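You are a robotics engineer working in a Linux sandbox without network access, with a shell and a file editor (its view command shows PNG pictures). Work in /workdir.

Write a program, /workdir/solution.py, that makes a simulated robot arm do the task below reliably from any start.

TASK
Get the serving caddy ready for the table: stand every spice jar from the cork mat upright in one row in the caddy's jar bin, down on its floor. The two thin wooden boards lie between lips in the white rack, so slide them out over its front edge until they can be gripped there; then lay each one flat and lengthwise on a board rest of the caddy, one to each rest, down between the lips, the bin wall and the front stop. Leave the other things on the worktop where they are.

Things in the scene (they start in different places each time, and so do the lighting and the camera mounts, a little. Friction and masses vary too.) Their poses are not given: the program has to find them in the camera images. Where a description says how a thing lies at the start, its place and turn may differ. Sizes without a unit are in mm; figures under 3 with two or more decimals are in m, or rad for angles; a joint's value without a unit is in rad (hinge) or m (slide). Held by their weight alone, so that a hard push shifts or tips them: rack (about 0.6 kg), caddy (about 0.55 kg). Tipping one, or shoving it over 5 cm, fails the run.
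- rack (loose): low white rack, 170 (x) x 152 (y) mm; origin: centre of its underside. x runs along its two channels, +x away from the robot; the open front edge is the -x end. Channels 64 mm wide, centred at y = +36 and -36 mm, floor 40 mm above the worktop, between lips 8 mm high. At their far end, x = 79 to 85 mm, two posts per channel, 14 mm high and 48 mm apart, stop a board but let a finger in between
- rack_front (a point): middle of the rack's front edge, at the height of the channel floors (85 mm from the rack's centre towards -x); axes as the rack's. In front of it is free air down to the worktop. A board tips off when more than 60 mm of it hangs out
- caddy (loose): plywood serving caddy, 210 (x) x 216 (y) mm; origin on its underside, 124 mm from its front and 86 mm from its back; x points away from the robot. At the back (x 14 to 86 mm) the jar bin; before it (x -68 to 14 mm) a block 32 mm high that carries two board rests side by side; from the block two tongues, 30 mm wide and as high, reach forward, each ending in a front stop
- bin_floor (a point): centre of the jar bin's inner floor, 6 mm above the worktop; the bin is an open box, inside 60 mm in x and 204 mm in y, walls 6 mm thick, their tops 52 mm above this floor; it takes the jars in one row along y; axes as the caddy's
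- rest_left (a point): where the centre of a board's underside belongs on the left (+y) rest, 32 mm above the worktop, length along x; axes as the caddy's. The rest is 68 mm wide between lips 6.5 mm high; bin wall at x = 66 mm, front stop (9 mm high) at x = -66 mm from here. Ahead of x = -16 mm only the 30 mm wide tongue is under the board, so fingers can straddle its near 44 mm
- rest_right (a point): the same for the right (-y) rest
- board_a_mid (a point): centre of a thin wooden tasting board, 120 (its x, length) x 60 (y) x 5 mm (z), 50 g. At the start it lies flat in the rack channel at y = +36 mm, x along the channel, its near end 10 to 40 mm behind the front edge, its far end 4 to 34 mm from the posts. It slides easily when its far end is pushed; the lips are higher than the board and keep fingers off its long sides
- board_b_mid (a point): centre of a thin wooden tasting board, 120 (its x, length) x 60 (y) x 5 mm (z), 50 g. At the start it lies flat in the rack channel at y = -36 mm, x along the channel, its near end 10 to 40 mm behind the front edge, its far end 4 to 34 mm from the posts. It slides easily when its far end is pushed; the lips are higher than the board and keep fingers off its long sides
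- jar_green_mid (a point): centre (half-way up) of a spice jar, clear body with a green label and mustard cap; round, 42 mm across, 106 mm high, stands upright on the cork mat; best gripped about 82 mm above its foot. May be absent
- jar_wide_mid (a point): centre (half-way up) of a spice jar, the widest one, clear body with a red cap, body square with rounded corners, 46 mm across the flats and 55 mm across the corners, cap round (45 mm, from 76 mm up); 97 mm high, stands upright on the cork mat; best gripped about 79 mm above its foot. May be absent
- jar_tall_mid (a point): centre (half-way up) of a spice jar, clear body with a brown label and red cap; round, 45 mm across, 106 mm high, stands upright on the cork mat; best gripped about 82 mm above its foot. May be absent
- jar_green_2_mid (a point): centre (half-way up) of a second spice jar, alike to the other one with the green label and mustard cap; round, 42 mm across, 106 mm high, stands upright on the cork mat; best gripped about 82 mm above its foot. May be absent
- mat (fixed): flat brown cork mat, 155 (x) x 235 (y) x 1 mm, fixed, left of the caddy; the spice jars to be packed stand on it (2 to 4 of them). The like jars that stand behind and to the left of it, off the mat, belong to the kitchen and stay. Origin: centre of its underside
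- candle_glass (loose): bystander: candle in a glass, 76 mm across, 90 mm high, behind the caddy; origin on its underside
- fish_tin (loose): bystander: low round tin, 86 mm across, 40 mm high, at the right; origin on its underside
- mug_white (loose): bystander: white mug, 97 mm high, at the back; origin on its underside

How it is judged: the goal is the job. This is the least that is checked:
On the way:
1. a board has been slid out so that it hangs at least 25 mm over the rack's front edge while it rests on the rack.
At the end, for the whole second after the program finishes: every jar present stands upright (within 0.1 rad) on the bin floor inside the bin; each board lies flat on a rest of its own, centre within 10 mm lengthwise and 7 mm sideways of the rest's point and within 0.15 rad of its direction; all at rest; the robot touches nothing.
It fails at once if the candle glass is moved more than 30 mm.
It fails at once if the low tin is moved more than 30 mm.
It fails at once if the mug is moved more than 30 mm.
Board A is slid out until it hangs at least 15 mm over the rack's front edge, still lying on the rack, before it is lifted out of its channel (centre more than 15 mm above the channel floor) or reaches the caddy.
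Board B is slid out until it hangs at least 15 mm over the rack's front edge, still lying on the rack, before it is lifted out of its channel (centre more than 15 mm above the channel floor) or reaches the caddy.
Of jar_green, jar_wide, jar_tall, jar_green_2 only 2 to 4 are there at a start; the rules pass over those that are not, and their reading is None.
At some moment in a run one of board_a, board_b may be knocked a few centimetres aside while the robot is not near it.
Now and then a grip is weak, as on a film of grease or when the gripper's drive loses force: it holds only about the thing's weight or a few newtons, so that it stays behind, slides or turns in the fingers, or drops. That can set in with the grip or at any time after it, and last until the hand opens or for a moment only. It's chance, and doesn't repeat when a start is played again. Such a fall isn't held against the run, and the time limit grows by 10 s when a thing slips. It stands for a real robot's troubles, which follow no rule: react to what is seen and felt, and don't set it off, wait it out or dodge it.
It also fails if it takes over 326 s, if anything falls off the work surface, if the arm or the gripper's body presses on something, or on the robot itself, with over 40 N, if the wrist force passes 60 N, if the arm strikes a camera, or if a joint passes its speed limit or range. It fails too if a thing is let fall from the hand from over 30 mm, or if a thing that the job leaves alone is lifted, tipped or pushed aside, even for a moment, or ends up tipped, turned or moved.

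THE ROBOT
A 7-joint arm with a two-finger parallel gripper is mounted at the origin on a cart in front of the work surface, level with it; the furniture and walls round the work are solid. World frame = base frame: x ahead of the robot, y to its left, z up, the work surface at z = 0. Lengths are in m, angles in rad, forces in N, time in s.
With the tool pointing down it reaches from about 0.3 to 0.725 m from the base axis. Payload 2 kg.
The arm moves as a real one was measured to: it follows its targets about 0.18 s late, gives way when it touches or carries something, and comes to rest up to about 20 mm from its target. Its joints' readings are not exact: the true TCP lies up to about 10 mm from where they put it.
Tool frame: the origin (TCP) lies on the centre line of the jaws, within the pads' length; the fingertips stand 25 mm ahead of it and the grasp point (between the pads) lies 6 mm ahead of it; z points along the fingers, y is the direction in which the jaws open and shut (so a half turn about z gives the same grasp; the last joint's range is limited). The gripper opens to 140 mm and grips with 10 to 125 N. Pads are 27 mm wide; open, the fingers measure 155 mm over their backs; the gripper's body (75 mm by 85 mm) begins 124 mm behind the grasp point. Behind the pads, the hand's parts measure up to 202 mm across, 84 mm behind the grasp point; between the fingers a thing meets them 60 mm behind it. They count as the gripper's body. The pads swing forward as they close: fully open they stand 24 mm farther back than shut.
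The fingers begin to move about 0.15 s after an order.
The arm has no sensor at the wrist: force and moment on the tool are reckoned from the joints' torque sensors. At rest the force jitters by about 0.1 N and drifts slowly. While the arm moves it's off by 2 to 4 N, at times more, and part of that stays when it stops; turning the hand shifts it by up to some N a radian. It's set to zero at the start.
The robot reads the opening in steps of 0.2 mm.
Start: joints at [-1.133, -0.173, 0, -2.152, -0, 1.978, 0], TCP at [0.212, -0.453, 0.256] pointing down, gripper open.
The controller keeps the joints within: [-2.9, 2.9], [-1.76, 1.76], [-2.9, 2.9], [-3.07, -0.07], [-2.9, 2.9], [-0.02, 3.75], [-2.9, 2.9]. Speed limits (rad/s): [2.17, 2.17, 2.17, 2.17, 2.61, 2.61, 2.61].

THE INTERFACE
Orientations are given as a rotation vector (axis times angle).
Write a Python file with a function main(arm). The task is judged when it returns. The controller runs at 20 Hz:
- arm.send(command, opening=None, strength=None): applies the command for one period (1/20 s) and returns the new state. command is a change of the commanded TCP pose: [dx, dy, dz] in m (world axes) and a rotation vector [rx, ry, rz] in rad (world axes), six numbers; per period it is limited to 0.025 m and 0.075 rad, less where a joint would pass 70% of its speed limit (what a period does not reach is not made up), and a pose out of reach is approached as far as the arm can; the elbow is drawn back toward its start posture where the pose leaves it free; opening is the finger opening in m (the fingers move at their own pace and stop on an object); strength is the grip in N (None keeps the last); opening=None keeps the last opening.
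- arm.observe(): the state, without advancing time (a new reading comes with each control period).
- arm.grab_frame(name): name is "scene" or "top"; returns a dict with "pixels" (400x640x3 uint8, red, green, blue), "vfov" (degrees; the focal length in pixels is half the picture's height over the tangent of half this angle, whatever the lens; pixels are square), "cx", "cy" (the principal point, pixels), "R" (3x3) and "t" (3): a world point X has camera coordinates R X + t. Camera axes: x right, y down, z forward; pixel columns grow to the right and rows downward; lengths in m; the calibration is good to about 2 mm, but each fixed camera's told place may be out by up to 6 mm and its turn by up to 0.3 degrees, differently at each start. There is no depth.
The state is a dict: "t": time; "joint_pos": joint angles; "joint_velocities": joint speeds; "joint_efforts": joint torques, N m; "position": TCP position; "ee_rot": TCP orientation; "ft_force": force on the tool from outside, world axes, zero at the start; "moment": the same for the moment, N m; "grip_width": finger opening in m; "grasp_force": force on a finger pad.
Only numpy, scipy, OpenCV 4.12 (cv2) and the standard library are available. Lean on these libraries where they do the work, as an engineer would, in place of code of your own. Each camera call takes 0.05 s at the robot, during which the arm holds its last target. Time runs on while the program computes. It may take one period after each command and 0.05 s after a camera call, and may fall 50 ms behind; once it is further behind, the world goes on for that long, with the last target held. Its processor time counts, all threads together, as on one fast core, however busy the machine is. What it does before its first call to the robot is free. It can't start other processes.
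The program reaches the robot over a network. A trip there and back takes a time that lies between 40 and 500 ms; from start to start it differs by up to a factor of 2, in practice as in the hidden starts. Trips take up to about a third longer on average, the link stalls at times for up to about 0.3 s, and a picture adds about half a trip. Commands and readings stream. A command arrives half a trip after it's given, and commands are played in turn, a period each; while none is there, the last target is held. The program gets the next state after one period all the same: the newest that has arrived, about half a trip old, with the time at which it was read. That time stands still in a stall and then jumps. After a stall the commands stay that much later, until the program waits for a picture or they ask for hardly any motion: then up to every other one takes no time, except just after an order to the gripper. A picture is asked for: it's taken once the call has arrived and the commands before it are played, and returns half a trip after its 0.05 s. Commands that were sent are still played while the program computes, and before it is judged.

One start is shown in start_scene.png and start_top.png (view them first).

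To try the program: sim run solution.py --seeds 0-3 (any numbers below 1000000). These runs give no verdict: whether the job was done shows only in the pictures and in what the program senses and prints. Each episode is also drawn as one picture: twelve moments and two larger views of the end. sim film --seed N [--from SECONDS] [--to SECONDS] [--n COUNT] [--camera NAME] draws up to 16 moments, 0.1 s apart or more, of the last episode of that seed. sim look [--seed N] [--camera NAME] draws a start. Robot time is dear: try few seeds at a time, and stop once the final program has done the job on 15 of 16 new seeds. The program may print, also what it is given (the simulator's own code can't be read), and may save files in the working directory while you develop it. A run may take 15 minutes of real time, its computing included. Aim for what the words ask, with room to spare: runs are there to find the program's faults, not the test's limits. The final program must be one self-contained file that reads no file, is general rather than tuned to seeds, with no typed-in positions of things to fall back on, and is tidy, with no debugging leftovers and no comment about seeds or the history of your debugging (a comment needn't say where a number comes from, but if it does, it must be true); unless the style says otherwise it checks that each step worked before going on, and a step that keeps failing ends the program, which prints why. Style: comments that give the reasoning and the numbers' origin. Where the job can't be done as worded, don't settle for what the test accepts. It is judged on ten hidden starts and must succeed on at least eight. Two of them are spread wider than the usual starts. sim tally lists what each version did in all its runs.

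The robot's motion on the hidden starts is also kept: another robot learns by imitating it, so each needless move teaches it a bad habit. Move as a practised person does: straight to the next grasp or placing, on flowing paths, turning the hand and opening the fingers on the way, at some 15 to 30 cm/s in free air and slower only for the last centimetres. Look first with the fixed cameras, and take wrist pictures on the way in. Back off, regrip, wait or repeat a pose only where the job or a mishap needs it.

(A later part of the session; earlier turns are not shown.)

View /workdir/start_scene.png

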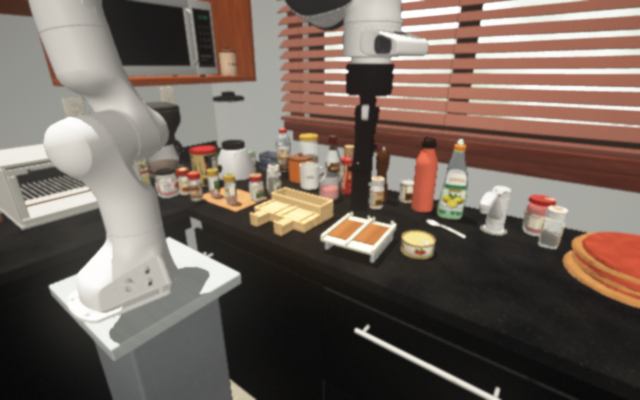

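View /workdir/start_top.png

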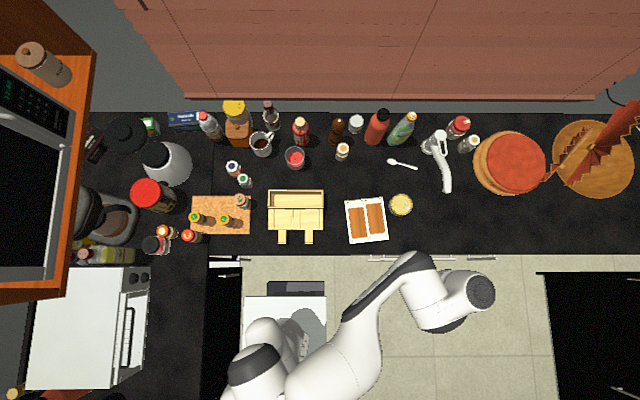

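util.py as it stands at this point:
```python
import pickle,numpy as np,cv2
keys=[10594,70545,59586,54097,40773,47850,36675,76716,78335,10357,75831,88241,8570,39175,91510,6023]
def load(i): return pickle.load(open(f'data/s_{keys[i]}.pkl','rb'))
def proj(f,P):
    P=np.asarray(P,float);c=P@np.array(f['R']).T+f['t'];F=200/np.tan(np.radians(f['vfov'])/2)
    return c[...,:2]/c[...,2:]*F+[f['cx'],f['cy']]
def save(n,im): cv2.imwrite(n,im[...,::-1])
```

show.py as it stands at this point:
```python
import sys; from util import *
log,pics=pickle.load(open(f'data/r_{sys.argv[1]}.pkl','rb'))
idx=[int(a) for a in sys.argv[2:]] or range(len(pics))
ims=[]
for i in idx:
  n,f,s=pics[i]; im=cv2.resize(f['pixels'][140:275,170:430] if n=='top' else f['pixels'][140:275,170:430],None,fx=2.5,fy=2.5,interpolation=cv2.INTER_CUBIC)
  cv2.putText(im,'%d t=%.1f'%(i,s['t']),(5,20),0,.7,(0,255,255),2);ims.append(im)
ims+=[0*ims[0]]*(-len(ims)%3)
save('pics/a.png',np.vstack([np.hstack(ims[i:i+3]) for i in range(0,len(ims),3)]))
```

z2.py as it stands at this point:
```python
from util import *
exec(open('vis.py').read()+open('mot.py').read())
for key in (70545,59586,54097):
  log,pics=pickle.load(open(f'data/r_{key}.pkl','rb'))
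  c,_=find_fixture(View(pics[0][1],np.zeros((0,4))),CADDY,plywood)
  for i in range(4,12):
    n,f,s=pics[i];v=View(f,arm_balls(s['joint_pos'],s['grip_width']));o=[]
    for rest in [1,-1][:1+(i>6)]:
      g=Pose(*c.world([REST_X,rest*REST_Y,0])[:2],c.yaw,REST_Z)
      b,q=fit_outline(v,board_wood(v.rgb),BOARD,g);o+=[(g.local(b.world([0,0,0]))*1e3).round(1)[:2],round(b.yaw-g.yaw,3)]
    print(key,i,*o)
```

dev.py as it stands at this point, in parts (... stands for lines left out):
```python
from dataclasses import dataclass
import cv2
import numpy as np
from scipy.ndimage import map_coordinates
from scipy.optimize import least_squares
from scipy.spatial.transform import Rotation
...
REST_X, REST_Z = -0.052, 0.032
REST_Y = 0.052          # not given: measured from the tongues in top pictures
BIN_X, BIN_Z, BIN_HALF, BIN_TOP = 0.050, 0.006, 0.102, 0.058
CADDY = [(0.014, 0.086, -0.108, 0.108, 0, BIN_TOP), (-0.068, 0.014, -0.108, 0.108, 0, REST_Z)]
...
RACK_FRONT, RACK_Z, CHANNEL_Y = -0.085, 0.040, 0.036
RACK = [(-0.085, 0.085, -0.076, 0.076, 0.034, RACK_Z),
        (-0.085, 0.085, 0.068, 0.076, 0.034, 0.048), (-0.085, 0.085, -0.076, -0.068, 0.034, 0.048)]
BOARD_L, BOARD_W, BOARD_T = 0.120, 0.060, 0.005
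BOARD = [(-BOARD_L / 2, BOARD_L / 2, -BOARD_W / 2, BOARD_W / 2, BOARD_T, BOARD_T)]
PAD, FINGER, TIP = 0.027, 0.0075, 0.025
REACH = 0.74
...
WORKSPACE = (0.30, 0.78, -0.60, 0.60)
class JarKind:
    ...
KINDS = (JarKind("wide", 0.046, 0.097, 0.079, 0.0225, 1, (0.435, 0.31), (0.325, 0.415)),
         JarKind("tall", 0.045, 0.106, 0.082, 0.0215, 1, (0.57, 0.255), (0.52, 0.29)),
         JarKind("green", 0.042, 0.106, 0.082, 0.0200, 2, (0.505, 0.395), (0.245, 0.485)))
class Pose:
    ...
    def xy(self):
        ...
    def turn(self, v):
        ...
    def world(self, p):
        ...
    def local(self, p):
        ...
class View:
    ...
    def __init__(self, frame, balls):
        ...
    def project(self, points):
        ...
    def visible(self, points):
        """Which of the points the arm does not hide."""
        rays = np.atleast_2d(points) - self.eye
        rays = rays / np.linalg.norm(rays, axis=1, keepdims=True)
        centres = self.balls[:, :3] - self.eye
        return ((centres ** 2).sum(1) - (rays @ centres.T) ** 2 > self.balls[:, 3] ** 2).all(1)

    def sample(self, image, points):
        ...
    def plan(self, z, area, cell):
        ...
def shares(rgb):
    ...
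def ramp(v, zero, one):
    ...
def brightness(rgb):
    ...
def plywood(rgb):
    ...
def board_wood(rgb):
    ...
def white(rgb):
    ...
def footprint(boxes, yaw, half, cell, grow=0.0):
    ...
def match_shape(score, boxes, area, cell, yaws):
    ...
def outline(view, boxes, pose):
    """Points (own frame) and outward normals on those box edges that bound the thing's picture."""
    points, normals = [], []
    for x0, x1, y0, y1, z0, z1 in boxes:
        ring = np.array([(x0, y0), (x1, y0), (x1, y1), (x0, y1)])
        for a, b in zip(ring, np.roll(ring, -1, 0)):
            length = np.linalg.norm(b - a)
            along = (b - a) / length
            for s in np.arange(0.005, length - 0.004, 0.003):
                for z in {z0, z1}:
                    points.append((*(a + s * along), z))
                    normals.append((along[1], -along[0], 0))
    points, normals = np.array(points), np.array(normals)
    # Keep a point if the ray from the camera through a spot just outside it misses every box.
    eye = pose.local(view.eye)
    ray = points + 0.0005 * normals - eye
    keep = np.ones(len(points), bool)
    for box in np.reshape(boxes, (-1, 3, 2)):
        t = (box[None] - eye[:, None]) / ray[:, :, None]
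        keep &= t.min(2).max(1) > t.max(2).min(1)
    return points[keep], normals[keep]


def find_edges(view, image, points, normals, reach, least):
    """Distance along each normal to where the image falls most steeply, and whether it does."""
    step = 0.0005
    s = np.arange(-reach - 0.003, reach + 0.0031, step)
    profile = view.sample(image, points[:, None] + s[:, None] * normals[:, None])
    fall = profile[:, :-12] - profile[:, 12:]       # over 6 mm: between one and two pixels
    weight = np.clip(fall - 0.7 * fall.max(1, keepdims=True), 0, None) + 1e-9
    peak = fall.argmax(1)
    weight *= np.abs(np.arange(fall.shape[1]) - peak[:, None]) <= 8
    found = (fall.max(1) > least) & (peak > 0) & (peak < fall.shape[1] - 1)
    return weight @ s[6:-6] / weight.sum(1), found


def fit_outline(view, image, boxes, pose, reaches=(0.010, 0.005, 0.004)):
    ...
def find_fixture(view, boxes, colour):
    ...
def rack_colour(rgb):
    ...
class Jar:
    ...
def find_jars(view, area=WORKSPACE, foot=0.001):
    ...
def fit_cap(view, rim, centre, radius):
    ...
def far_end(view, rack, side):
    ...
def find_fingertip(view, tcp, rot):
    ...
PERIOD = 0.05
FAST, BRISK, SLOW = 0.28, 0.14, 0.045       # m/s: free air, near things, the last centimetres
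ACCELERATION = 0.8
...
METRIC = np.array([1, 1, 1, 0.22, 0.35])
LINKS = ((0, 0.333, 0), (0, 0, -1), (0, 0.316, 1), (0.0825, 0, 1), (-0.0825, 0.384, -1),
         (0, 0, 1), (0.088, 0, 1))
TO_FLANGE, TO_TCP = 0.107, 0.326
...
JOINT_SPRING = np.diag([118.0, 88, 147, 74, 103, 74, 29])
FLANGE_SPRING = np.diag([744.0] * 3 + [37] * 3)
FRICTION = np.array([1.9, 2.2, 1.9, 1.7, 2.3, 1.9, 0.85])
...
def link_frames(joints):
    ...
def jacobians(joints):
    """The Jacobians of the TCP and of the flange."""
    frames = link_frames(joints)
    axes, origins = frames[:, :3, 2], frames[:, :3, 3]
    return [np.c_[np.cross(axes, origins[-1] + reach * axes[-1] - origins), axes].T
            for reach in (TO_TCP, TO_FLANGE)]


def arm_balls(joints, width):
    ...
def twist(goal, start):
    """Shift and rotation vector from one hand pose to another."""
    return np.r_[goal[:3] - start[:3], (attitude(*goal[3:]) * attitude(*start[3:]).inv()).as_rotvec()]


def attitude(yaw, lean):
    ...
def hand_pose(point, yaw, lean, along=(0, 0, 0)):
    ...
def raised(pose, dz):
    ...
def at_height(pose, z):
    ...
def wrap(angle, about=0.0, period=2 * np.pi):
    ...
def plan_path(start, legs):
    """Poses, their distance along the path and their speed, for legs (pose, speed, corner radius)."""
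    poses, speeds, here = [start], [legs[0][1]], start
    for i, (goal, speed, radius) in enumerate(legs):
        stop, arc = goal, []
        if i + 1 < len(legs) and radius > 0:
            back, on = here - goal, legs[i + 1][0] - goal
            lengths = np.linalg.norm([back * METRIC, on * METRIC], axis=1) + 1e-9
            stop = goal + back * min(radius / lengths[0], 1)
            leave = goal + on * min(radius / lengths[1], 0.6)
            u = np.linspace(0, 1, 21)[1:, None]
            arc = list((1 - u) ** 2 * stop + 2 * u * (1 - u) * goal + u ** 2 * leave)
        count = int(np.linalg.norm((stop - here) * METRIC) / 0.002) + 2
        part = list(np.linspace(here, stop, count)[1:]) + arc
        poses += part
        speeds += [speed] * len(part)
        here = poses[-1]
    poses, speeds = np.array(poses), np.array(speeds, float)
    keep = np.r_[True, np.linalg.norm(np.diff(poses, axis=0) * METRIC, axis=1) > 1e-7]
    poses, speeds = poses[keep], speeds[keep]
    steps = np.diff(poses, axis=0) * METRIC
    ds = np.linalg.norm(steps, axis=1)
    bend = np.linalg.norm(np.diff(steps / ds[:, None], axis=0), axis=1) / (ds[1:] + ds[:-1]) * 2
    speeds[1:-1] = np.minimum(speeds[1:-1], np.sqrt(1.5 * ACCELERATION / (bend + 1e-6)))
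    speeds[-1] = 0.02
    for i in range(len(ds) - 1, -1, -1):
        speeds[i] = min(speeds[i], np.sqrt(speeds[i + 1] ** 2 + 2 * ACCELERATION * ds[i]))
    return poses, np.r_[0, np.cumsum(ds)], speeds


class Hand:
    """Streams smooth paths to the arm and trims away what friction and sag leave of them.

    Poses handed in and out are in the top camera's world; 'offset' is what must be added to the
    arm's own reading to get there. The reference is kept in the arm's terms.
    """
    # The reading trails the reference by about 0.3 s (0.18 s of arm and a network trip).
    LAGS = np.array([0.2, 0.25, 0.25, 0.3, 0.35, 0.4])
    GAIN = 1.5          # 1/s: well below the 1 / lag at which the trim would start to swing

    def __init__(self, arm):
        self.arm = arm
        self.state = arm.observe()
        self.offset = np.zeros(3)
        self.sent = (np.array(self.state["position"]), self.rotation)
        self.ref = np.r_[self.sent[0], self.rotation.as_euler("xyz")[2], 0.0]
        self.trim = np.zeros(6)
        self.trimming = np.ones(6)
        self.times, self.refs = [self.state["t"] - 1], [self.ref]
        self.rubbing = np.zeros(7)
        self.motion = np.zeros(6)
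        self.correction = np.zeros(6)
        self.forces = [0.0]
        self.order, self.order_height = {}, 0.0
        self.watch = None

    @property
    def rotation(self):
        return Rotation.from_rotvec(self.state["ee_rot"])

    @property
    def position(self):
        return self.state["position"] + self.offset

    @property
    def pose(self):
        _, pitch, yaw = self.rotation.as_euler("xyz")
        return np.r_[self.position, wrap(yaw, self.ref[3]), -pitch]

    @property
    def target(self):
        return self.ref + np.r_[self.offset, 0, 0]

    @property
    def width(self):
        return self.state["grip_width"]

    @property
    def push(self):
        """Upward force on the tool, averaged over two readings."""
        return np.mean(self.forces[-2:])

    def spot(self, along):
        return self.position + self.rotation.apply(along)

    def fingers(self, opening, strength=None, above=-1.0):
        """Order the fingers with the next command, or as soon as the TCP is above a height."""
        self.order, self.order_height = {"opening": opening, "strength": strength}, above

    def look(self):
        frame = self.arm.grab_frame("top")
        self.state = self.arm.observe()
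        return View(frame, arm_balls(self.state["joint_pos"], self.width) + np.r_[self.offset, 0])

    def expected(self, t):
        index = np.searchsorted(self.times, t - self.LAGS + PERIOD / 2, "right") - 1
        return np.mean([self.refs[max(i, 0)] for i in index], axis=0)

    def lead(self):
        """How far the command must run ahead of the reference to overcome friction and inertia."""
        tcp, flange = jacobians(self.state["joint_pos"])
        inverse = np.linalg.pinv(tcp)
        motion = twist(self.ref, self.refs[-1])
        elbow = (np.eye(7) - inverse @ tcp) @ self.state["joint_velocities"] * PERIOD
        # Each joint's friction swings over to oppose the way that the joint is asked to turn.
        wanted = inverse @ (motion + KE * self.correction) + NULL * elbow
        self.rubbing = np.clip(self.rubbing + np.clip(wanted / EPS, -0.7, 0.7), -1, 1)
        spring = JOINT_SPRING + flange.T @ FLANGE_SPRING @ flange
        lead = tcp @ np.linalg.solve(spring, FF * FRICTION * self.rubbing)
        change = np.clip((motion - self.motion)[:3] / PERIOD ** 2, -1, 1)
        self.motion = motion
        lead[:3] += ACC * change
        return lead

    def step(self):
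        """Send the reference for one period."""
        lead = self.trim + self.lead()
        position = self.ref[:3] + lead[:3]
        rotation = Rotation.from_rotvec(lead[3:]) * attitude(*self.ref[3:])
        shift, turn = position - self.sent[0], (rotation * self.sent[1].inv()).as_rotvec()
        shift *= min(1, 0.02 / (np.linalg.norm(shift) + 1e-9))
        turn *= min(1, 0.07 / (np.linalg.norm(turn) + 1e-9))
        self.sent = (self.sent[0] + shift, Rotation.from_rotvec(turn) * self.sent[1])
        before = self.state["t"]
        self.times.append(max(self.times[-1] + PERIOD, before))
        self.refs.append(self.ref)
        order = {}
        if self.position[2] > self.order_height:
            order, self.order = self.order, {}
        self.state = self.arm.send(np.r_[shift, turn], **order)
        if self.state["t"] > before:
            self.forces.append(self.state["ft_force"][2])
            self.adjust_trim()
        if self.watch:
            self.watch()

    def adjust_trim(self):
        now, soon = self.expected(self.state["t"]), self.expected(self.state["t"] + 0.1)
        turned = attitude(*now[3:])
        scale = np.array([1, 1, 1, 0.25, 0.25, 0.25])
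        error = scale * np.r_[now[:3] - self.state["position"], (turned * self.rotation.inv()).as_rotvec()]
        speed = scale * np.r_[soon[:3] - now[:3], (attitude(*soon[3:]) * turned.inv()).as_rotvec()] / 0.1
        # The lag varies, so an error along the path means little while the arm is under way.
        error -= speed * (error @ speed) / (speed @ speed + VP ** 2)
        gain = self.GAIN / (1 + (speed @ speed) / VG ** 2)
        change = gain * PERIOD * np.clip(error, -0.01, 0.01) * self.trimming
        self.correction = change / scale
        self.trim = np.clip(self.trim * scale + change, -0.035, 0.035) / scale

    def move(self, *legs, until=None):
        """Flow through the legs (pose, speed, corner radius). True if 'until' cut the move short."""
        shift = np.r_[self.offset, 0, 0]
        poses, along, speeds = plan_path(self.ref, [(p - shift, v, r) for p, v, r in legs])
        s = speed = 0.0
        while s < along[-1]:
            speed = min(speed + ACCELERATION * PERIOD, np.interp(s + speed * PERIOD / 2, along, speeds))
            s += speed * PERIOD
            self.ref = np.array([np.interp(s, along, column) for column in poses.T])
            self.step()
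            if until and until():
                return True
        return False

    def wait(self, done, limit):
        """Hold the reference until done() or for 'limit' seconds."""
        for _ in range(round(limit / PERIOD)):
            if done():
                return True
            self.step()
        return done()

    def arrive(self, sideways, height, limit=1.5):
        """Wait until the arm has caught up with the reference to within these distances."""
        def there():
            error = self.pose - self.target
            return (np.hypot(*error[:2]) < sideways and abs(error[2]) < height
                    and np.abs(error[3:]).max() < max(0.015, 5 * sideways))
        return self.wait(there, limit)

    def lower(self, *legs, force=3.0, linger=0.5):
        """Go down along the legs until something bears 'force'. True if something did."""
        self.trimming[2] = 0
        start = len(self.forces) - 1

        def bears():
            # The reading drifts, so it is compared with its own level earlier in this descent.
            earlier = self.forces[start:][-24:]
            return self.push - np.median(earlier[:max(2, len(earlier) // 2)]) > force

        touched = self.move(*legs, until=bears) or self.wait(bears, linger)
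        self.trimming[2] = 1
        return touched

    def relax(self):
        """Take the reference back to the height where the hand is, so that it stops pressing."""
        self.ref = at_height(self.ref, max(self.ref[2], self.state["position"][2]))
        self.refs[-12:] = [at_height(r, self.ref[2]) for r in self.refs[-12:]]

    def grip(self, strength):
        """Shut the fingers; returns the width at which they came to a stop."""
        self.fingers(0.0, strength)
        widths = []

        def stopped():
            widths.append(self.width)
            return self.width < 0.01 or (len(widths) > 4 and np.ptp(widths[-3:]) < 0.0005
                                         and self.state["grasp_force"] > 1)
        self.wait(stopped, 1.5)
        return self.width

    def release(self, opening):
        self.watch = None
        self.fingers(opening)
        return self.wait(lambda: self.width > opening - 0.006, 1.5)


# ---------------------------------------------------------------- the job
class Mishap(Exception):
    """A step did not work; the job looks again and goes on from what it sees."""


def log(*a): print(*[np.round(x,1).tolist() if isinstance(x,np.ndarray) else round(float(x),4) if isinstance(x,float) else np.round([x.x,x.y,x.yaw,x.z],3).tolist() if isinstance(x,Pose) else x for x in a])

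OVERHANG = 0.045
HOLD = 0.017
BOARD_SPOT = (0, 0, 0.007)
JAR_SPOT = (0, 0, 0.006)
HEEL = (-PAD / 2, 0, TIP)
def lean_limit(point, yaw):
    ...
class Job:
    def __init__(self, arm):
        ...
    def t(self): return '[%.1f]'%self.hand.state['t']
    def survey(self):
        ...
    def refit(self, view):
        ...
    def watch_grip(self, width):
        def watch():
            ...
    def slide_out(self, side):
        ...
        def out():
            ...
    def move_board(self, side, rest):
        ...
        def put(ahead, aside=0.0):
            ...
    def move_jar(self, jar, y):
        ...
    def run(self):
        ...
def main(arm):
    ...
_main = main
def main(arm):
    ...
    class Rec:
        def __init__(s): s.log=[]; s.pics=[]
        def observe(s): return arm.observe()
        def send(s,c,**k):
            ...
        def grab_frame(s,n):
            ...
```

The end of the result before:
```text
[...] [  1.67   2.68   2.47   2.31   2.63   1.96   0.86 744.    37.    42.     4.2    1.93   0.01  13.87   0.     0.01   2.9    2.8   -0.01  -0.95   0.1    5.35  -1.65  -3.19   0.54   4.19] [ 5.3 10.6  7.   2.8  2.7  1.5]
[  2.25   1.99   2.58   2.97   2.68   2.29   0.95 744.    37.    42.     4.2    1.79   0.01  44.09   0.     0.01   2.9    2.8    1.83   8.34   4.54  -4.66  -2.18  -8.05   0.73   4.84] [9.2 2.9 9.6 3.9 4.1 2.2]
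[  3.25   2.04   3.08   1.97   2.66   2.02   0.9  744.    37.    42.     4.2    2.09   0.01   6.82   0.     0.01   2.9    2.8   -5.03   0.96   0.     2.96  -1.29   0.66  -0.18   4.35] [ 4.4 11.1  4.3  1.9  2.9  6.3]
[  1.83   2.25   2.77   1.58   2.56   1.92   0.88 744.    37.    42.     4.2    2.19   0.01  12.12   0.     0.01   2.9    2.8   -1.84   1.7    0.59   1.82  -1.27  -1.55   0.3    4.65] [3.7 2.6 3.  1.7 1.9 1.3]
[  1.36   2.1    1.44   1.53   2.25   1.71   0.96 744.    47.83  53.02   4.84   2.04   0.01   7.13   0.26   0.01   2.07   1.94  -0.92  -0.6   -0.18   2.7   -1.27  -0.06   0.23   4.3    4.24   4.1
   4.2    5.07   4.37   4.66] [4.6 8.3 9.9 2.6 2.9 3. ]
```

```bash
cd /workdir; cat > z4.py <<'E'
from util import *
exec(open('vis.py').read()+open('mot.py').read())
np.set_printoptions(precision=2,suppress=True)
ims=[]
def mark(v,xy,z):
    g=np.mgrid[-.016:.0161:.001,-.016:.0161:.001].reshape(2,-1).T;g=g[np.hypot(*g.T)<.016]
    w=ramp(v.sample(v.rgb[...,0]-v.rgb[...,1],np.c_[g+xy,np.full(len(g),z)]),50,-40)
    c=w@g/w.sum();d=(g-c)@[1,1j]*1e3
    return c*1e3,[(round(abs(w@d**k/(w@abs(d)**k)),2),round(np.degrees(np.angle(w@d**k))/k)) for k in(2,3,4)]
for i in range(16):
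  v=View(load(i)[1][0]['top'],np.zeros((0,4)));c,_=find_fixture(v,CADDY,plywood);r,_=find_fixture(v,RACK,rack_colour)
  def col(P):
    u,w=v.project(P).round().astype(int);a=np.median(v.rgb[w-3:w+4,u-3:u+4].reshape(-1,3),0);return '%3d %.2f %.2f |'%(a[0],a[1]/a[0],a[2]/a[0])
  print(i,col(r.world([.02,.036,.045])),col(r.world([.02,-.036,.045])),col(c.world([-.03,.05,.03])),col(np.array([.47,.25,0])),end=' ')
  for j in find_jars(v):
    if j.kind.name=='wide':
      print(mark(v,j.xy,.098),round(np.degrees(c.yaw)),end='')
      g=np.mgrid[.045:-.055:-.0004,.04:-.07:-.0004];W=np.c_[g.reshape(2,-1).T+j.xy,np.full(g[0].size,.098)]
      im=np.stack([v.sample(v.rgb[...,ch],W) for ch in range(3)],-1).reshape(*g[0].shape,3).astype('uint8').copy();cv2.putText(im,str(i),(5,20),0,.7,(0,255,255),2);ims.append(im)
  print()
ims+=[0*ims[0]]*(-len(ims)%5)
save('pics/a.png',np.vstack([np.hstack(ims[i:i+5]) for i in range(0,len(ims),5)]))
for key in (70545,59586,54097):
  log,pics=pickle.load(open(f'data/r_{key}.pkl','rb'));v=View(pics[-1][1],np.zeros((0,4)))
  for j in find_jars(v,foot=.006):
    if j.kind.name=='wide':print(key,mark(v,j.xy,.103))
E
python3 z4.py
```

View /workdir/pics/a.png

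```text
0 227 0.67 0.34 | 226 0.67 0.34 | 248 0.93 0.64 | 220 0.75 0.46 | (array([ 1.34, -0.64]), [(np.float64(0.34), 5), (np.float64(0.36), 56), (np.float64(0.32), -15)]) 5
1 218 0.61 0.29 | 221 0.62 0.29 | 249 0.94 0.61 | 236 0.75 0.43 | (array([-0.95,  2.05]), [(np.float64(0.27), -81), (np.float64(0.41), 35), (np.float64(0.45), -5)]) 8
2 218 0.65 0.30 | 213 0.65 0.30 | 253 0.96 0.68 | 244 0.56 0.36 | (array([-1.44, -0.06]), [(np.float64(0.33), -52), (np.float64(0.31), 60), (np.float64(0.32), 20)]) -10
3 220 0.67 0.35 | 220 0.67 0.35 | 251 0.94 0.66 | 229 0.75 0.48 | (array([ 2.24, -1.13]), [(np.float64(0.3), -70), (np.float64(0.37), -16), (np.float64(0.39), 3)]) -8
4 240 0.70 0.35 | 241 0.71 0.34 | 250 1.00 0.81 | 239 0.79 0.47 | 
5 232 0.66 0.29 | 232 0.66 0.29 | 250 0.95 0.65 | 251 0.89 0.53 | 
6 237 0.71 0.37 | 236 0.71 0.37 | 245 0.90 0.63 | 221 0.76 0.43 | (array([ 1.16, -0.2 ]), [(np.float64(0.32), 4), (np.float64(0.3), 49), (np.float64(0.35), -20)]) -4
7 220 0.65 0.32 | 220 0.65 0.32 | 253 0.95 0.69 | 238 0.79 0.48 | 
8 241 0.68 0.30 | 241 0.67 0.30 | 251 0.95 0.65 | 248 0.82 0.47 | 
9 207 0.65 0.29 | 206 0.65 0.29 | 247 0.98 0.69 | 237 0.76 0.40 | 
10 223 0.65 0.34 | 223 0.65 0.34 | 252 0.94 0.68 | 242 0.81 0.47 | (array([ 0.6, -2. ]), [(np.float64(0.3), 87), (np.float64(0.38), -46), (np.float64(0.34), -27)]) 8
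11 215 0.66 0.31 | 213 0.66 0.31 | 247 0.93 0.62 | 218 0.75 0.44 | 
12 216 0.65 0.32 | 215 0.65 0.33 | 252 0.96 0.66 | 248 0.80 0.50 | (array([-0.1 , -2.91]), [(np.float64(0.26), 89), (np.float64(0.4), -33), (np.float64(0.46), -12)]) -9
13 220 0.68 0.35 | 219 0.67 0.35 | 253 0.94 0.68 | 238 0.80 0.47 | (array([-0.8 , -2.29]), [(np.float64(0.34), 44), (np.float64(0.42), 38), (np.float64(0.45), 28)]) -12
14 219 0.65 0.32 | 220 0.65 0.32 | 243 0.91 0.62 | 131 0.80 0.61 | (array([ 0.85, -1.53]), [(np.float64(0.3), 88), (np.float64(0.41), -40), (np.float64(0.4), -20)]) 5
15 234 0.68 0.34 | 234 0.68 0.35 | 247 0.95 0.65 | 240 0.78 0.38 | 
70545 (array([-1.41,  1.92]), [(np.float64(0.32), -82), (np.float64(0.39), 37), (np.float64(0.41), -5)])
59586 (array([-1.52,  0.78]), [(np.float64(0.28), -52), (np.float64(0.37), -60), (np.float64(0.41), 18)])
54097 (array([ 1.47, -1.75]), [(np.float64(0.27), -60), (np.float64(0.31), -17), (np.float64(0.35), 5)])
```

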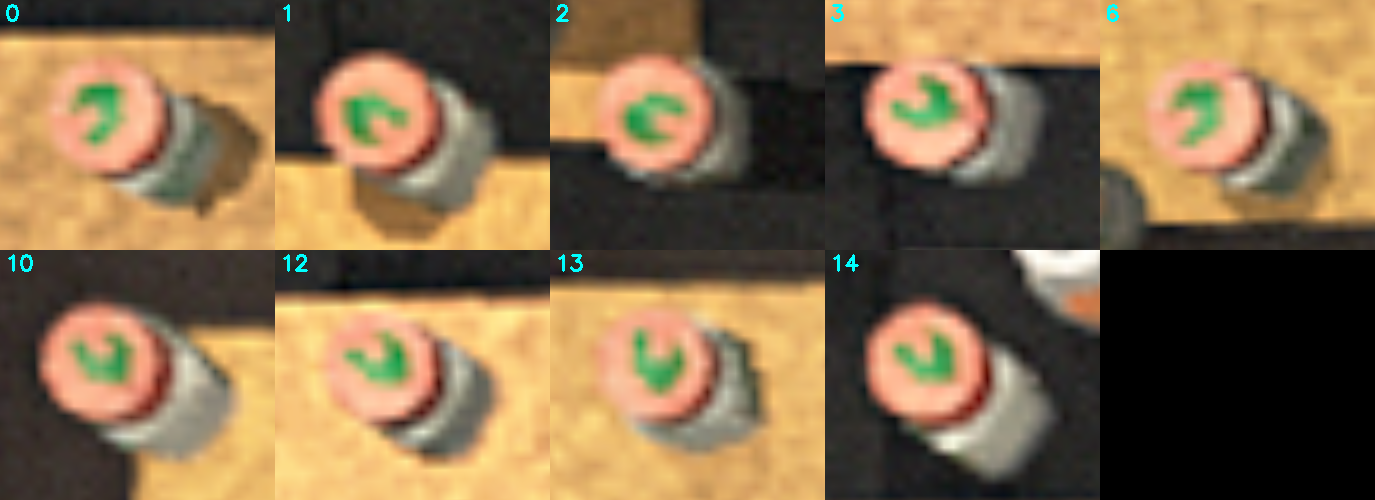

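```bash
cd /workdir; cat > z5.py <<'E'
from util import *
exec(open('vis.py').read()+open('mot.py').read())
def board_wood(rgb):
    r, g, b = np.moveaxis(rgb, -1, 0)
    return ramp(r, 50, 90) * ramp((g+b) / (r + 1), 1.5, 1.12) * ramp(g / (r + 1), 0.42, 0.52)
for key in (70545,59586,54097,40773,47850,76716,78335):
  log,pics=pickle.load(open(f'data/r_{key}.pkl','rb'))
  V=[View(f,arm_balls(s['joint_pos'],s['grip_width'])+[-.008,.005,0,0]) for n,f,s in pics]
  c,_=find_fixture(V[0],CADDY,plywood);r,_=find_fixture(V[0],RACK,rack_colour)
  T=np.array([l[2]['t'] for l in log]);yaw=lambda s:Rotation.from_rotvec(s['ee_rot']).as_euler('xyz')[2]
  for side,i in((1,2),(-1,5)):
    r2,_=fit_outline(V[i],brightness(V[i].rgb),RACK,r)
    g=Pose(*r2.world([-.07,side*.036,0])[:2],r2.yaw,.04);b,q=fit_outline(V[i],board_wood(V[i].rgb),BOARD,g)
    sg=[l for l in log if l[2]['t']>pics[i][2]['t'] and l[2]['grasp_force']>30][0][2]
    sr=[l for l in log if l[2]['t']>pics[i+1][2]['t'] and l[1]][0][2]
    g2=Pose(*c.world([REST_X,side*REST_Y,0])[:2],c.yaw,.066);h,qh=fit_outline(V[i+1],board_wood(V[i+1].rgb),BOARD,g2)
    g2.z=.032;e,q2=fit_outline(V[i+2],board_wood(V[i+2].rgb),BOARD,g2)
    print(key,side,'rackturn %.3f inchan %.3f pre %.3f hover %.3f final %.3f'%(r2.yaw-r.yaw,b.yaw-r2.yaw,b.yaw-yaw(sg),h.yaw-yaw(pics[i+1][2]),e.yaw-yaw(sr)),(g.local(b.world([0,0,0]))*1e3).round(1),(g2.local(e.world([0,0,0]))*1e3).round(1),round(q,2),round(q2,2))
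E
python3 z5.py
```

```text
70545 1 rackturn -0.001 inchan 0.003 pre -0.000 hover 0.003 final 0.019 [-0.5 -2.1  0. ] [1.7 0.8 0. ] 0.98 0.94
70545 -1 rackturn 0.006 inchan 0.018 pre 0.020 hover -0.007 final -0.003 [ 0.4 -1.1  0. ] [-1.9 -3.   0. ] 1.0 0.98
59586 1 rackturn 0.009 inchan 0.022 pre 0.029 hover -0.016 final -0.027 [ 0.8 -0.4  0. ] [-0.9  2.4  0. ] 0.96 0.94
59586 -1 rackturn 0.008 inchan 0.006 pre 0.011 hover -0.061 final -0.021 [-0.2 -2.5  0. ] [-2.   2.4  0. ] 0.96 0.99
54097 1 rackturn 0.015 inchan 0.024 pre 0.035 hover -0.027 final -0.037 [ 0.4 -1.8  0. ] [-1.3  0.7  0. ] 1.0 0.96
54097 -1 rackturn 0.022 inchan 0.000 pre 0.020 hover -0.035 final -0.050 [-0.2 -1.4  0. ] [0.6 1.3 0. ] 1.0 0.92
40773 1 rackturn -0.003 inchan -0.007 pre -0.011 hover 0.018 final 0.024 [-5.  -2.1  0. ] [3.6 0.6 0. ] 0.88 0.84
40773 -1 rackturn -0.001 inchan -0.015 pre -0.015 hover -0.005 final -0.002 [ 2.9 -2.7  0. ] [2.3 2.5 0. ] 0.87 0.92
47850 1 rackturn 0.042 inchan 0.003 pre 0.044 hover -0.001 final 0.018 [ 2.7 -1.   0. ] [10.9  1.9  0. ] 1.0 0.94
47850 -1 rackturn 0.009 inchan 0.011 pre 0.021 hover -0.018 final -0.006 [ 2.3 -0.2  0. ] [ 2.3 -3.9  0. ] 0.94 0.88
76716 1 rackturn 0.003 inchan 0.009 pre 0.011 hover 0.003 final -0.009 [-1.6 -2.3  0. ] [-2.3  0.8  0. ] 0.94 0.99
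76716 -1 rackturn 0.005 inchan 0.018 pre 0.023 hover -0.000 final -0.019 [ 0.3 -2.3  0. ] [-2.2 -3.1  0. ] 0.89 0.99
78335 1 rackturn 0.005 inchan -0.008 pre -0.006 hover 0.001 final -0.013 [-3.2 -0.9  0. ] [ 5.3 -1.7  0. ] 1.0 0.88
78335 -1 rackturn 0.015 inchan 0.006 pre 0.018 hover -0.047 final 0.009 [-4.2 -1.7  0. ] [4.5 4.2 0. ] 1.0 0.83
```

```bash
cd /workdir; cat > src.py <<'E'
"""Get the serving caddy ready: two boards from the rack onto the rests, the spice jars into the bin.

Everything is measured in the top camera's pictures, and the arm is tied to that camera by looking
at its own fingertip, so the camera's mounting error drops out. The boards go first because drawing
one out gives that look for free. A board has only 4 mm to spare on each side of its rest, so the
hand leans back and the camera sees the held board just before it is laid down.
"""
from dataclasses import dataclass, replace
from functools import cached_property

import cv2
import numpy as np
from scipy.ndimage import map_coordinates
from scipy.optimize import least_squares
from scipy.spatial.transform import Rotation

cv2.setNumThreads(1)
def log(*a): print(*[np.round(x,1).tolist() if isinstance(x,np.ndarray) else round(float(x),4) if isinstance(x,float) else np.round([x.x,x.y,x.yaw,x.z],3).tolist() if isinstance(x,Pose) else x for x in a]) #D

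# ------------------------------------------------------------------------------------ the things
# Sizes are from the task description unless a comment says otherwise.
# A box is (x0, x1, y0, y1, z0, z1) in its thing's own frame.
REST_X, REST_Z = -0.052, 0.032
REST_Y = 0.052          # not given: measured from the tongues in top pictures
BIN_X, BIN_Z, BIN_HALF, BIN_TOP = 0.050, 0.006, 0.102, 0.058
CADDY = [(0.014, 0.086, -0.108, 0.108, 0, BIN_TOP), (-0.068, 0.014, -0.108, 0.108, 0, REST_Z)] + [
    (-0.124, x1, y - 0.015, y + 0.015, 0, top)      # the tongues and their front stops
    for y in (REST_Y, -REST_Y) for x1, top in ((-0.068, REST_Z), (-0.118, REST_Z + 0.009))]
RACK_FRONT, RACK_Z, RACK_LIP, CHANNEL_Y = -0.085, 0.040, 0.048, 0.036
RACK = [(-0.085, 0.085, y0, y1, 0.034, top)         # the deck (its thickness is a guess), outer lips
        for y0, y1, top in ((-0.076, 0.076, RACK_Z), (0.068, 0.076, RACK_LIP), (-0.076, -0.068, RACK_LIP))]
BOARD_L, BOARD_W, BOARD_T = 0.120, 0.060, 0.005
BOARD = [(-BOARD_L / 2, BOARD_L / 2, -BOARD_W / 2, BOARD_W / 2, BOARD_T, BOARD_T)]
MAT_Z = 0.001
PAD, FINGER, TIP = 0.027, 0.0075, 0.025     # pad width, finger thickness, TCP to fingertip

# Things are looked for wherever the arm can get at them: (x0, x1, y0, y1), and from the base axis.
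WORKSPACE, REACH = (0.28, 0.78, -0.60, 0.60), 0.74


@dataclass(frozen=True)
class JarKind:
    name: str
    width: float
    height: float
    grip: float         # height of the grasp point above the foot
    most: int           # how many of them there can be
    square: bool
    # The rest is measured from top pictures.
    cap: float          # radius of the cap
    rim: tuple          # red and green share of the cap's rim
    core: tuple         # the same for the cap's middle
    limit: float        # colour mismatch about half-way between this cap and its nearest look-alike


KINDS = (JarKind("wide", 0.046, 0.097, 0.079, 1, True, 0.0225, (0.435, 0.31), (0.325, 0.415), 0.10),
         JarKind("tall", 0.045, 0.106, 0.082, 1, False, 0.0215, (0.57, 0.255), (0.52, 0.29), 0.13),
         JarKind("green", 0.042, 0.106, 0.082, 2, False, 0.0200, (0.505, 0.395), (0.245, 0.485), 0.15))


@dataclass(eq=False)
class Jar:
    kind: JarKind
    foot: np.ndarray
    flats: float = 0.0  # the square jar's turn


@dataclass(frozen=True)
class Pose:
    """Place and turn of a thing that lies level, with the height of its underside."""
    x: float
    y: float
    yaw: float
    z: float = 0.0

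    @property
    def origin(self):
        return np.array([self.x, self.y, self.z])

    @property
    def axes(self):
        c, s = np.cos(self.yaw), np.sin(self.yaw)
        return np.array([[c, s, 0], [-s, c, 0], [0, 0, 1]])

    def turn(self, v):
        return np.asarray(v) @ self.axes

    def world(self, p):
        return self.turn(p) + self.origin

    def local(self, p):
        return (np.asarray(p) - self.origin) @ self.axes.T

    def child(self, x, y, z):
        """The pose of something at (x, y, z) in this frame and turned the same way."""
        wx, wy, wz = self.world([x, y, z])
        return Pose(wx, wy, self.yaw, wz)


def wrap(angle, about=0.0, period=2 * np.pi):
    return (angle - about + period / 2) % period - period / 2 + about


def grid(xs, ys, z=0.0):
    return np.array([(x, y, z) for x in xs for y in ys])


def height_over(boxes, pose, points):
    """Height of the tallest box under each point; 0 where there is none."""
    x, y, _ = np.atleast_2d(pose.local(points)).T
    return np.max([top * ((x0 < x) & (x < x1) & (y0 < y) & (y < y1))
                   for x0, x1, y0, y1, _, top in boxes], axis=0)


# ---------------------------------------------------------------------------------------- vision
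def ramp(v, zero, one):
    return np.clip((v - zero) / (one - zero), 0, 1)


# The colour tests use ratios, which stay the same in a shadow. Their limits lie between values
# sampled from top pictures under varied light: (green + blue) / red is 0.9 to 1.1 on the boards
# and over 1.5 on the plywood; green / red is under 0.72 on the boards and over 0.9 on the plywood.
def plywood(rgb):
    r, g, b = cv2.split(rgb)
    return ramp(r, 60, 100) * ramp(g / (r + 1), 0.78, 0.85) * ramp(b / (r + 1), 0.92, 0.84)


def board_wood(rgb):
    r, g, b = cv2.split(rgb)
    return ramp(r, 50, 90) * ramp((g + b) / (r + 1), 1.5, 1.12) * ramp(g / (r + 1), 0.42, 0.52)


def rack_colour(rgb):
    """White, or board wood close to white."""
    pale = ramp(rgb.min(-1), 70, 110) * ramp(rgb.min(-1) / (rgb.max(-1) + 1), 0.75, 0.85)
    return np.maximum(pale, board_wood(rgb) * cv2.dilate(pale, np.ones((11, 11), np.uint8)))


class View:
    """One picture with its calibration, and balls (x, y, z, radius) that cover the arm in it."""

    def __init__(self, frame, balls):
        self.rgb, self.balls = np.asarray(frame["pixels"], np.float32), balls
        f = self.rgb.shape[0] / 2 / np.tan(np.radians(frame["vfov"]) / 2)
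        rot, t = np.asarray(frame["R"]), np.asarray(frame["t"])
        self.matrix = np.array([[f, 0, frame["cx"]], [0, f, frame["cy"]], [0, 0, 1]]) @ np.c_[rot, t]
        self.eye = -rot.T @ t

    @cached_property
    def bright(self):
        """0 on the black worktop, 1 on the caddy and the rack."""
        return ramp(self.rgb[..., 0], 50, 230)

    @cached_property
    def wood(self):
        return board_wood(self.rgb)

    def project(self, points):
        h = np.asarray(points) @ self.matrix[:, :3].T + self.matrix[:, 3]
        return h[..., :2] / h[..., 2:]

    def onto(self, points, z):
        """Where the lines of sight through the points meet the level plane at height z."""
        rays = np.asarray(points) - self.eye
        return self.eye + rays * (z - self.eye[2]) / rays[..., 2:]

    def visible(self, points):
        """Which of the points the arm does not hide."""
        rays = np.atleast_2d(points) - self.eye
        rays = rays / np.linalg.norm(rays, axis=1, keepdims=True)
        centres = self.balls[:, :3] - self.eye
        return ((centres ** 2).sum(1) - (rays @ centres.T) ** 2 > self.balls[:, 3] ** 2).all(1)

    def sample(self, image, points):
        uv = self.project(points)
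        return map_coordinates(image, [uv[..., 1], uv[..., 0]], order=1, mode="nearest")

    def plan(self, image, z, area, cell):
        """An image redrawn on the level plane at height z: rows along x, columns along y."""
        x0, x1, y0, y1 = area
        to_world = np.array([[0, cell, x0], [cell, 0, y0], [0, 0, z], [0, 0, 1]])
        size = (round((y1 - y0) / cell) + 1, round((x1 - x0) / cell) + 1)
        return cv2.warpPerspective(image, self.matrix @ to_world, size,
                                   flags=cv2.INTER_LINEAR | cv2.WARP_INVERSE_MAP)

    def blank(self, image, points):
        """Set to zero the part of an image that a convex thing with these corners covers."""
        cv2.fillConvexPoly(image, cv2.convexHull(np.round(self.project(points)).astype(np.int32)), 0)


def square_about(point, half):
    return point[0] - half, point[0] + half, point[1] - half, point[1] + half


def draw_hull(mask, points, cell):
    """Fill the convex hull of some points on a square plan whose middle is their origin."""
    corners = np.round((points[:, 1::-1] / cell + len(mask) // 2) * 16).astype(np.int32)
    cv2.fillConvexPoly(mask, cv2.convexHull(corners), 1, shift=4)


def best_match(score, inside, band):
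    """Where the score is highest in one mask and lowest in another: contrast, (row, column)."""
    fit = cv2.matchTemplate(score, inside / inside.sum() - band / band.sum(), cv2.TM_CCORR)
    _, contrast, _, (col, row) = cv2.minMaxLoc(fit)
    return contrast, np.array([row, col])


def match_shape(score, boxes, cell, yaws):
    """Rough pose of the boxes' footprint on a plan of the workspace, against a 12 mm band round it."""
    half = int((np.hypot(*np.abs(boxes)[:, [[0, 1], [2, 3]]].max((0, 2))) + 0.012) / cell)
    padded = cv2.copyMakeBorder(score, *[half] * 4, cv2.BORDER_CONSTANT)
    fits = []
    for yaw in yaws:
        inside, grown = np.zeros((2, 2 * half + 1, 2 * half + 1), np.float32)
        for mask, more in ((inside, 0), (grown, 0.012)):
            for x0, x1, y0, y1, *_ in boxes:
                corners = grid((x0 - more, x1 + more), (y0 - more, y1 + more))
                draw_hull(mask, Pose(0, 0, yaw).turn(corners), cell)
        contrast, where = best_match(padded, inside, grown - inside)
        fits.append((contrast, *(WORKSPACE[::2] + where * cell), yaw))
    return Pose(*max(fits)[1:])


def outline(view, boxes, pose):
    """Points (own frame) and outward normals on those box edges that bound the thing's picture."""
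    points, normals = [], []
    for x0, x1, y0, y1, z0, z1 in boxes:
        ring = np.array([(x0, y0), (x1, y0), (x1, y1), (x0, y1)])
        for a, b in zip(ring, np.roll(ring, -1, 0)):
            length = np.linalg.norm(b - a)
            along = (b - a) / length
            s = np.arange(0.005, length - 0.004, 0.003)     # corners are blurred: keep off them
            for z in {z0, z1}:
                points.append(np.c_[a + s[:, None] * along, np.full(len(s), z)])
                normals.append(np.tile((along[1], -along[0], 0), (len(s), 1)))
    points, normals = np.vstack(points), np.vstack(normals)
    # Keep a point if the line of sight through a spot just outside it misses every box.
    eye = pose.local(view.eye)
    rays = points + 0.0005 * normals - eye
    keep = np.ones(len(points), bool)
    for box in np.reshape(boxes, (-1, 3, 2)):
        t = (box[None] - eye[:, None]) / rays[:, :, None]
        keep &= t.min(2).max(1) > t.max(2).min(1)
    return points[keep], normals[keep]


def find_edges(view, image, points, normals, reach):
    """Distance along each normal to where the image falls most steeply, and whether it does."""
    s = np.arange(-reach - 0.003, reach + 0.0031, 0.0005)
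    profile = view.sample(image, points[:, None] + s[:, None] * normals[:, None])
    fall = profile[:, :-12] - profile[:, 12:]       # over 6 mm: between one and two pixels
    peak, steepest = fall.argmax(1), fall.max(1)
    weight = np.clip(fall - 0.7 * steepest[:, None], 0, None) + 1e-9
    weight *= np.abs(np.arange(fall.shape[1]) - peak[:, None]) <= 8
    found = (steepest > 0.22) & (peak > 0) & (peak < fall.shape[1] - 1)
    return weight @ s[6:-6] / weight.sum(1), found


def robust_solve(matrix, gaps):
    """Least squares that gives little weight to gaps which are more than about 1 mm out."""
    fit = least_squares(lambda d: matrix @ d - gaps * 1e3, np.zeros(matrix.shape[1]),
                        jac=lambda d: matrix, loss="soft_l1", xtol=1e-3, ftol=1e-4)
    return fit.x / 1e3, fit.fun / 1e3


def fit_outline(view, image, boxes, pose, reaches=(0.012, 0.005, 0.004)):
    """Pull a pose onto the edges in an image. Returns it and the share of its outline that fits."""
    points, normals = outline(view, boxes, pose)
    visible = view.visible(pose.world(points))
    for reach in reaches:
        p, n = pose.world(points), pose.turn(normals)
        gaps, found = find_edges(view, image, p, n, reach)
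        found &= visible
        if found.sum() < 12:
            return pose, 0.0
        spin = np.cross(p - pose.origin, n)[:, 2] / 0.1
        # The last three rows hold the pose still in any direction that the edges leave free.
        (dx, dy, turn), left = robust_solve(np.vstack([np.c_[n[:, :2], spin][found], 0.1 * np.eye(3)]),
                                            np.r_[gaps[found], 0, 0, 0])
        pose = Pose(pose.x + dx, pose.y + dy, pose.yaw + turn / 0.1, pose.z)
    return pose, (np.abs(left[:-3]) < 0.0025).sum() / max(visible.sum(), len(points) / 3)


def find_fixture(view, boxes, colour):
    """The caddy or the rack, anywhere in reach; both have their front roughly towards the robot."""
    cell = 0.005
    score = colour(view.plan(view.rgb, RACK_Z, WORKSPACE, cell))
    rough = match_shape(score, boxes, cell, np.arange(-0.6, 0.61, 0.1))
    return fit_outline(view, view.bright, boxes, rough)


def fit_board(view, guess, image=None):
    """The board near a guessed pose, or None if there is none."""
    image = view.wood if image is None else image
    board, share = fit_outline(view, image, BOARD, guess)
    face = board.world(grid(np.linspace(-0.05, 0.05, 11), (-0.02, 0, 0.02), BOARD_T))
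    face = face[view.visible(face)]
    return board if share > 0.55 and len(face) and view.sample(image, face).mean() > 0.7 else None


def board_in_channel(view, rack, side):
    """The board in one of the rack's channels, found by its far end, which the hand never hides."""
    xs = np.arange(RACK_FRONT, 0.085, 0.001)
    lanes = rack.world(grid(xs, side * CHANNEL_Y + np.linspace(-0.02, 0.02, 5), RACK_Z + BOARD_T))
    wooden = np.median(view.sample(view.wood, lanes).reshape(len(xs), -1), axis=1) > 0.5
    solid = np.flatnonzero(np.convolve(wooden, np.ones(8))[:len(xs)] == 8)
    return rack.child(xs[solid[-1]] - BOARD_L / 2, side * CHANNEL_Y, RACK_Z) if len(solid) else None


def find_fingertip(view, tcp, rotation):
    """How far (x, y) the shut fingers, black against a board, are from where the arm puts them."""
    cell, half, search = 0.001, 30, 22
    tip = tcp + rotation.apply([PAD / 2, 0, TIP])
    corners = tcp + rotation.apply([(x, y, z) for x in (-PAD / 2, PAD / 2)
                                    for y in (-FINGER, FINGER) for z in (TIP - 0.04, TIP)])
    inside = np.zeros((2 * half + 1,) * 2, np.float32)
    draw_hull(inside, view.onto(corners, tip[2]) - tip, cell)
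    band = cv2.dilate(inside, np.ones((13, 13), np.uint8)) - inside
    # Only the foremost 12 mm count: behind them the knuckles widen the outline.
    ahead = rotation.apply([1, 0, 0])[:2]
    cells = np.mgrid[-half:half + 1, -half:half + 1]
    front = np.float32(np.tensordot(ahead / np.linalg.norm(ahead), cells, 1) > -12)
    red = view.plan(view.rgb, tip[2], square_about(tip, (half + search) * cell), cell)[..., 0]
    contrast, where = best_match(ramp(red, 130, 30), inside * front, band * front)
    log('   tip contrast', contrast) #D
    return (where - search) * cell if contrast > 0.45 else None


def find_jars(view, area, foot):
    """The job's standing jars, told from the kitchen's own by the two colours of their caps."""
    cell = 0.003
    radius = np.hypot(*np.mgrid[-10:11, -10:11]) * cell
    zones = [np.float32((a <= radius) & (radius < b)) for a, b in ((0, 0.0095), (0.0135, 0.019), (0.025, 0.031))]
    core, rim, around = [zone / zone.sum() for zone in zones]
    jars = []
    for kind in KINDS:
        plan = view.plan(view.rgb, foot + kind.height, area, cell)
        tint = (plan[..., :2] + 4) / (plan.sum(-1, keepdims=True) + 12)
        unlike = np.abs(tint - np.float32(kind.rim)).sum(-1)
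        middle = cv2.filter2D(tint, -1, core)
        cost = cv2.filter2D(unlike, -1, rim) + np.abs(middle - np.float32(kind.core)).sum(-1)
        # These caps have a mark that is greener than their rim, and they end at that rim: this
        # rules out the candle's wax and other plain red things.
        cost += 0.1 * ramp(middle[..., 1] - cv2.filter2D(tint[..., 1], -1, rim), 0.025, 0.005)
        cost += 0.1 * ramp(cv2.filter2D(unlike, -1, around), 0.06, 0.02)
        xs, ys = np.indices(cost.shape) * cell + np.reshape(area[::2], (2, 1, 1))
        cost[np.hypot(xs, ys) > REACH] = 1
        for _ in range(kind.most):
            mismatch, _, (col, row), _ = cv2.minMaxLoc(cost)
            if mismatch > kind.limit:
                break
            cv2.circle(cost, (col, row), 10, 1.0, -1)
            cap = fit_cap(view, cv2.filter2D(plan, -1, rim)[row, col],
                          np.array([xs[row, col], ys[row, col], foot + kind.height]), kind.cap)
            if cap is not None:
                jars.append(Jar(kind, cap - [0, 0, kind.height], flats(view, cap) if kind.square else 0))
    return jars


def fit_cap(view, colour, centre, radius):
    """Centre of a cap, from the circle along which its rim colour ends; None if it is no circle."""
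    likeness = ramp(cv2.sqrt(cv2.transform((view.rgb - colour) ** 2, np.ones((1, 3)))), 110, 20)
    angle = np.linspace(0, 2 * np.pi, 40, endpoint=False)
    normals = np.c_[np.cos(angle), np.sin(angle), 0 * angle]
    for reach in (0.006, 0.004):
        gaps, found = find_edges(view, likeness, centre + radius * normals, normals, reach)
        if found.sum() < 16:
            return None
        shift, _ = robust_solve(np.c_[normals[found, :2], np.ones(found.sum())], gaps[found])
        centre = centre + [*shift[:2], 0]
    return centre


def flats(view, cap):
    """Direction of the square jar's flats, from the green mark on its cap.

    Its clear body hardly shows, but the mark turns with it: in close-ups of top pictures the flats
    lie 0.33 rad clockwise of the direction of the mark's fourth moment.
    """
    disc = grid(*[np.linspace(-0.016, 0.016, 33)] * 2)
    disc = disc[np.linalg.norm(disc, axis=1) < 0.016]
    green = ramp(view.sample(view.rgb[..., 0] - view.rgb[..., 1], cap + disc), 50, -40) + 1e-9
    spots = disc @ [1, 1j, 0]
    return np.angle(green @ (spots - np.average(spots, weights=green)) ** 4) / 4 - 0.33


# ---------------------------------------------------------------------------------------- motion
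PERIOD = 0.05
FAST, BRISK, SLOW = 0.28, 0.14, 0.045       # m/s: free air, near things, the last centimetres
ACCELERATION = 0.8
# A hand pose is (x, y, z, yaw, lean): the TCP, the turn about the vertical, and how far the hand
# leans back about its jaw axis. These weights turn a change of pose into a path length.
METRIC = np.array([1, 1, 1, 0.22, 0.35])

# The arm's links (a Franka's; modified Denavit-Hartenberg a, d and sine of the twist). They
# reproduce the reported TCP from the reported joints.
LINKS = ((0, 0.333, 0), (0, 0, -1), (0, 0.316, 1), (0.0825, 0, 1), (-0.0825, 0.384, -1),
         (0, 0, 1), (0.088, 0, 1))
TO_FLANGE, TO_TCP = 0.107, 0.326
# The controller drops whatever passes 70 % of a joint's speed limit; 52 % leaves it room for the elbow.
JOINT_STEP = 0.52 * np.array([2.17] * 4 + [2.61] * 3) * PERIOD
# The arm acts like springs in its joints and at its flange that work against dry friction in the
# joints. The numbers are a least-squares fit to logged moves in free air.
JOINT_SPRING = np.diag([118.0, 88, 147, 74, 103, 74, 29])
FLANGE_SPRING = np.diag([744.0] * 3 + [37] * 3)
FRICTION = np.array([1.9, 2.2, 1.9, 1.7, 2.3, 1.9, 0.85])


def link_frames(joints):
    frame, frames = np.eye(4), []
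    for (a, d, sa), q in zip(LINKS, joints):
        c, s, ca = np.cos(q), np.sin(q), 1 - abs(sa)
        frame = frame @ [[c, -s, 0, a], [s * ca, c * ca, -sa, -sa * d], [s * sa, c * sa, ca, ca * d],
                         [0, 0, 0, 1]]
        frames.append(frame)
    return np.array(frames)


def jacobians(joints):
    """The Jacobians of the TCP and of the flange."""
    frames = link_frames(joints)
    axes, origins = frames[:, :3, 2], frames[:, :3, 3]
    return [np.c_[np.cross(axes, origins[-1] + reach * axes[-1] - origins), axes].T
            for reach in (TO_TCP, TO_FLANGE)]


def arm_balls(joints, opening):
    """Balls (x, y, z, radius) that cover the forearm and the hand, sized from top pictures."""
    frames = link_frames(joints)
    elbow, wrist = frames[3, :3, 3], frames[5, :3, 3]
    bulge = wrist - 0.085 * frames[5, :3, 2]
    forearm = [(*p, 0.062) for end in (wrist, bulge) for p in np.linspace(elbow, end, 8)]
    hand = [(0, 0, z, 0.052) for z in np.arange(-0.06, 0.2, 0.04)] + [(0.045, 0.045, 0.08, 0.038)]
    for side in (-1, 1):
        hand += [(0, side * (0.03 + opening / 4), z, 0.035) for z in (0.21, 0.245, 0.28)]
        hand += [(0, side * (opening / 2 + 0.004), z, 0.02) for z in (0.31, 0.335)]
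    return np.array(forearm + [(*(frames[6] @ (x, y, z, 1))[:3], r) for x, y, z, r in hand])


def attitude(yaw, lean):
    return Rotation.from_euler("xyz", [np.pi, -lean, yaw])


def twist(goal, start):
    """Shift and rotation vector from one hand pose to another."""
    return np.r_[goal[:3] - start[:3], (attitude(*goal[3:]) * attitude(*start[3:]).inv()).as_rotvec()]


def hand_pose(point, yaw, lean, spot):
    """The hand pose that puts a spot of the tool frame on a point."""
    return np.r_[point - attitude(yaw, lean).apply(spot), yaw, lean]


def moved(pose, shift):
    return pose + np.r_[shift, 0, 0]


def raised(pose, dz):
    return moved(pose, (0, 0, dz))


def at_height(pose, z):
    return raised(pose, z - pose[2])


def lean_limit(point, yaw):
    """The most that the hand can lean back at a point without folding the elbow up.

    Joint 4's limit keeps the wrist 0.20 m from the shoulder; 0.235 m leaves a margin.
    """
    for lean in np.arange(0.6, 0, -0.025):
        axis = attitude(yaw, lean).apply([0, 0, 1])
        v = point - TO_TCP * axis - [0, 0, LINKS[0][1]]
        if np.hypot(np.linalg.norm(np.cross(v, axis)) - LINKS[6][0], v @ axis) > 0.235:
            return lean
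    return 0.0


def plan_path(start, legs):
    """Poses, their distance along the path and their speed, for legs (pose, speed, corner radius)."""
    poses, speeds = [start], [legs[0][1]]
    for i, (goal, speed, radius) in enumerate(legs):
        here, stop, arc = poses[-1], goal, []
        if radius and i + 1 < len(legs):
            back, on = here - goal, legs[i + 1][0] - goal
            lengths = np.linalg.norm([back * METRIC, on * METRIC], axis=1) + 1e-9
            stop = goal + back * min(radius / lengths[0], 1)
            leave = goal + on * min(radius / lengths[1], 0.6)
            u = np.linspace(0, 1, 21)[1:, None]
            arc = list((1 - u) ** 2 * stop + 2 * u * (1 - u) * goal + u ** 2 * leave)
        part = list(np.linspace(here, stop, int(np.linalg.norm((stop - here) * METRIC) / 0.002) + 2)[1:]) + arc
        poses += part
        speeds += [speed] * len(part)
    poses, speeds = np.array(poses), np.array(speeds)
    keep = np.r_[True, np.linalg.norm(np.diff(poses, axis=0) * METRIC, axis=1) > 1e-7]
    poses, speeds = poses[keep], speeds[keep]
    steps = np.diff(poses, axis=0) * METRIC
    ds = np.linalg.norm(steps, axis=1)
    # Slow down for bends, and brake in time for whatever comes next.
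    bend = 2 * np.linalg.norm(np.diff(steps / ds[:, None], axis=0), axis=1) / (ds[1:] + ds[:-1])
    speeds[1:-1] = np.minimum(speeds[1:-1], np.sqrt(1.5 * ACCELERATION / (bend + 1e-6)))
    speeds[-1] = 0.02
    for i in reversed(range(len(ds))):
        speeds[i] = min(speeds[i], np.sqrt(speeds[i + 1] ** 2 + 2 * ACCELERATION * ds[i]))
    return poses, np.r_[0, np.cumsum(ds)], speeds


class Mishap(Exception):
    """A step did not work; the job looks again and goes on from what it sees."""


class Hand:
    """Streams smooth paths to the arm and makes up for its friction and sag.

    Poses handed in and out are where the top camera would see them; 'ref' is in the arm's own terms.
    """
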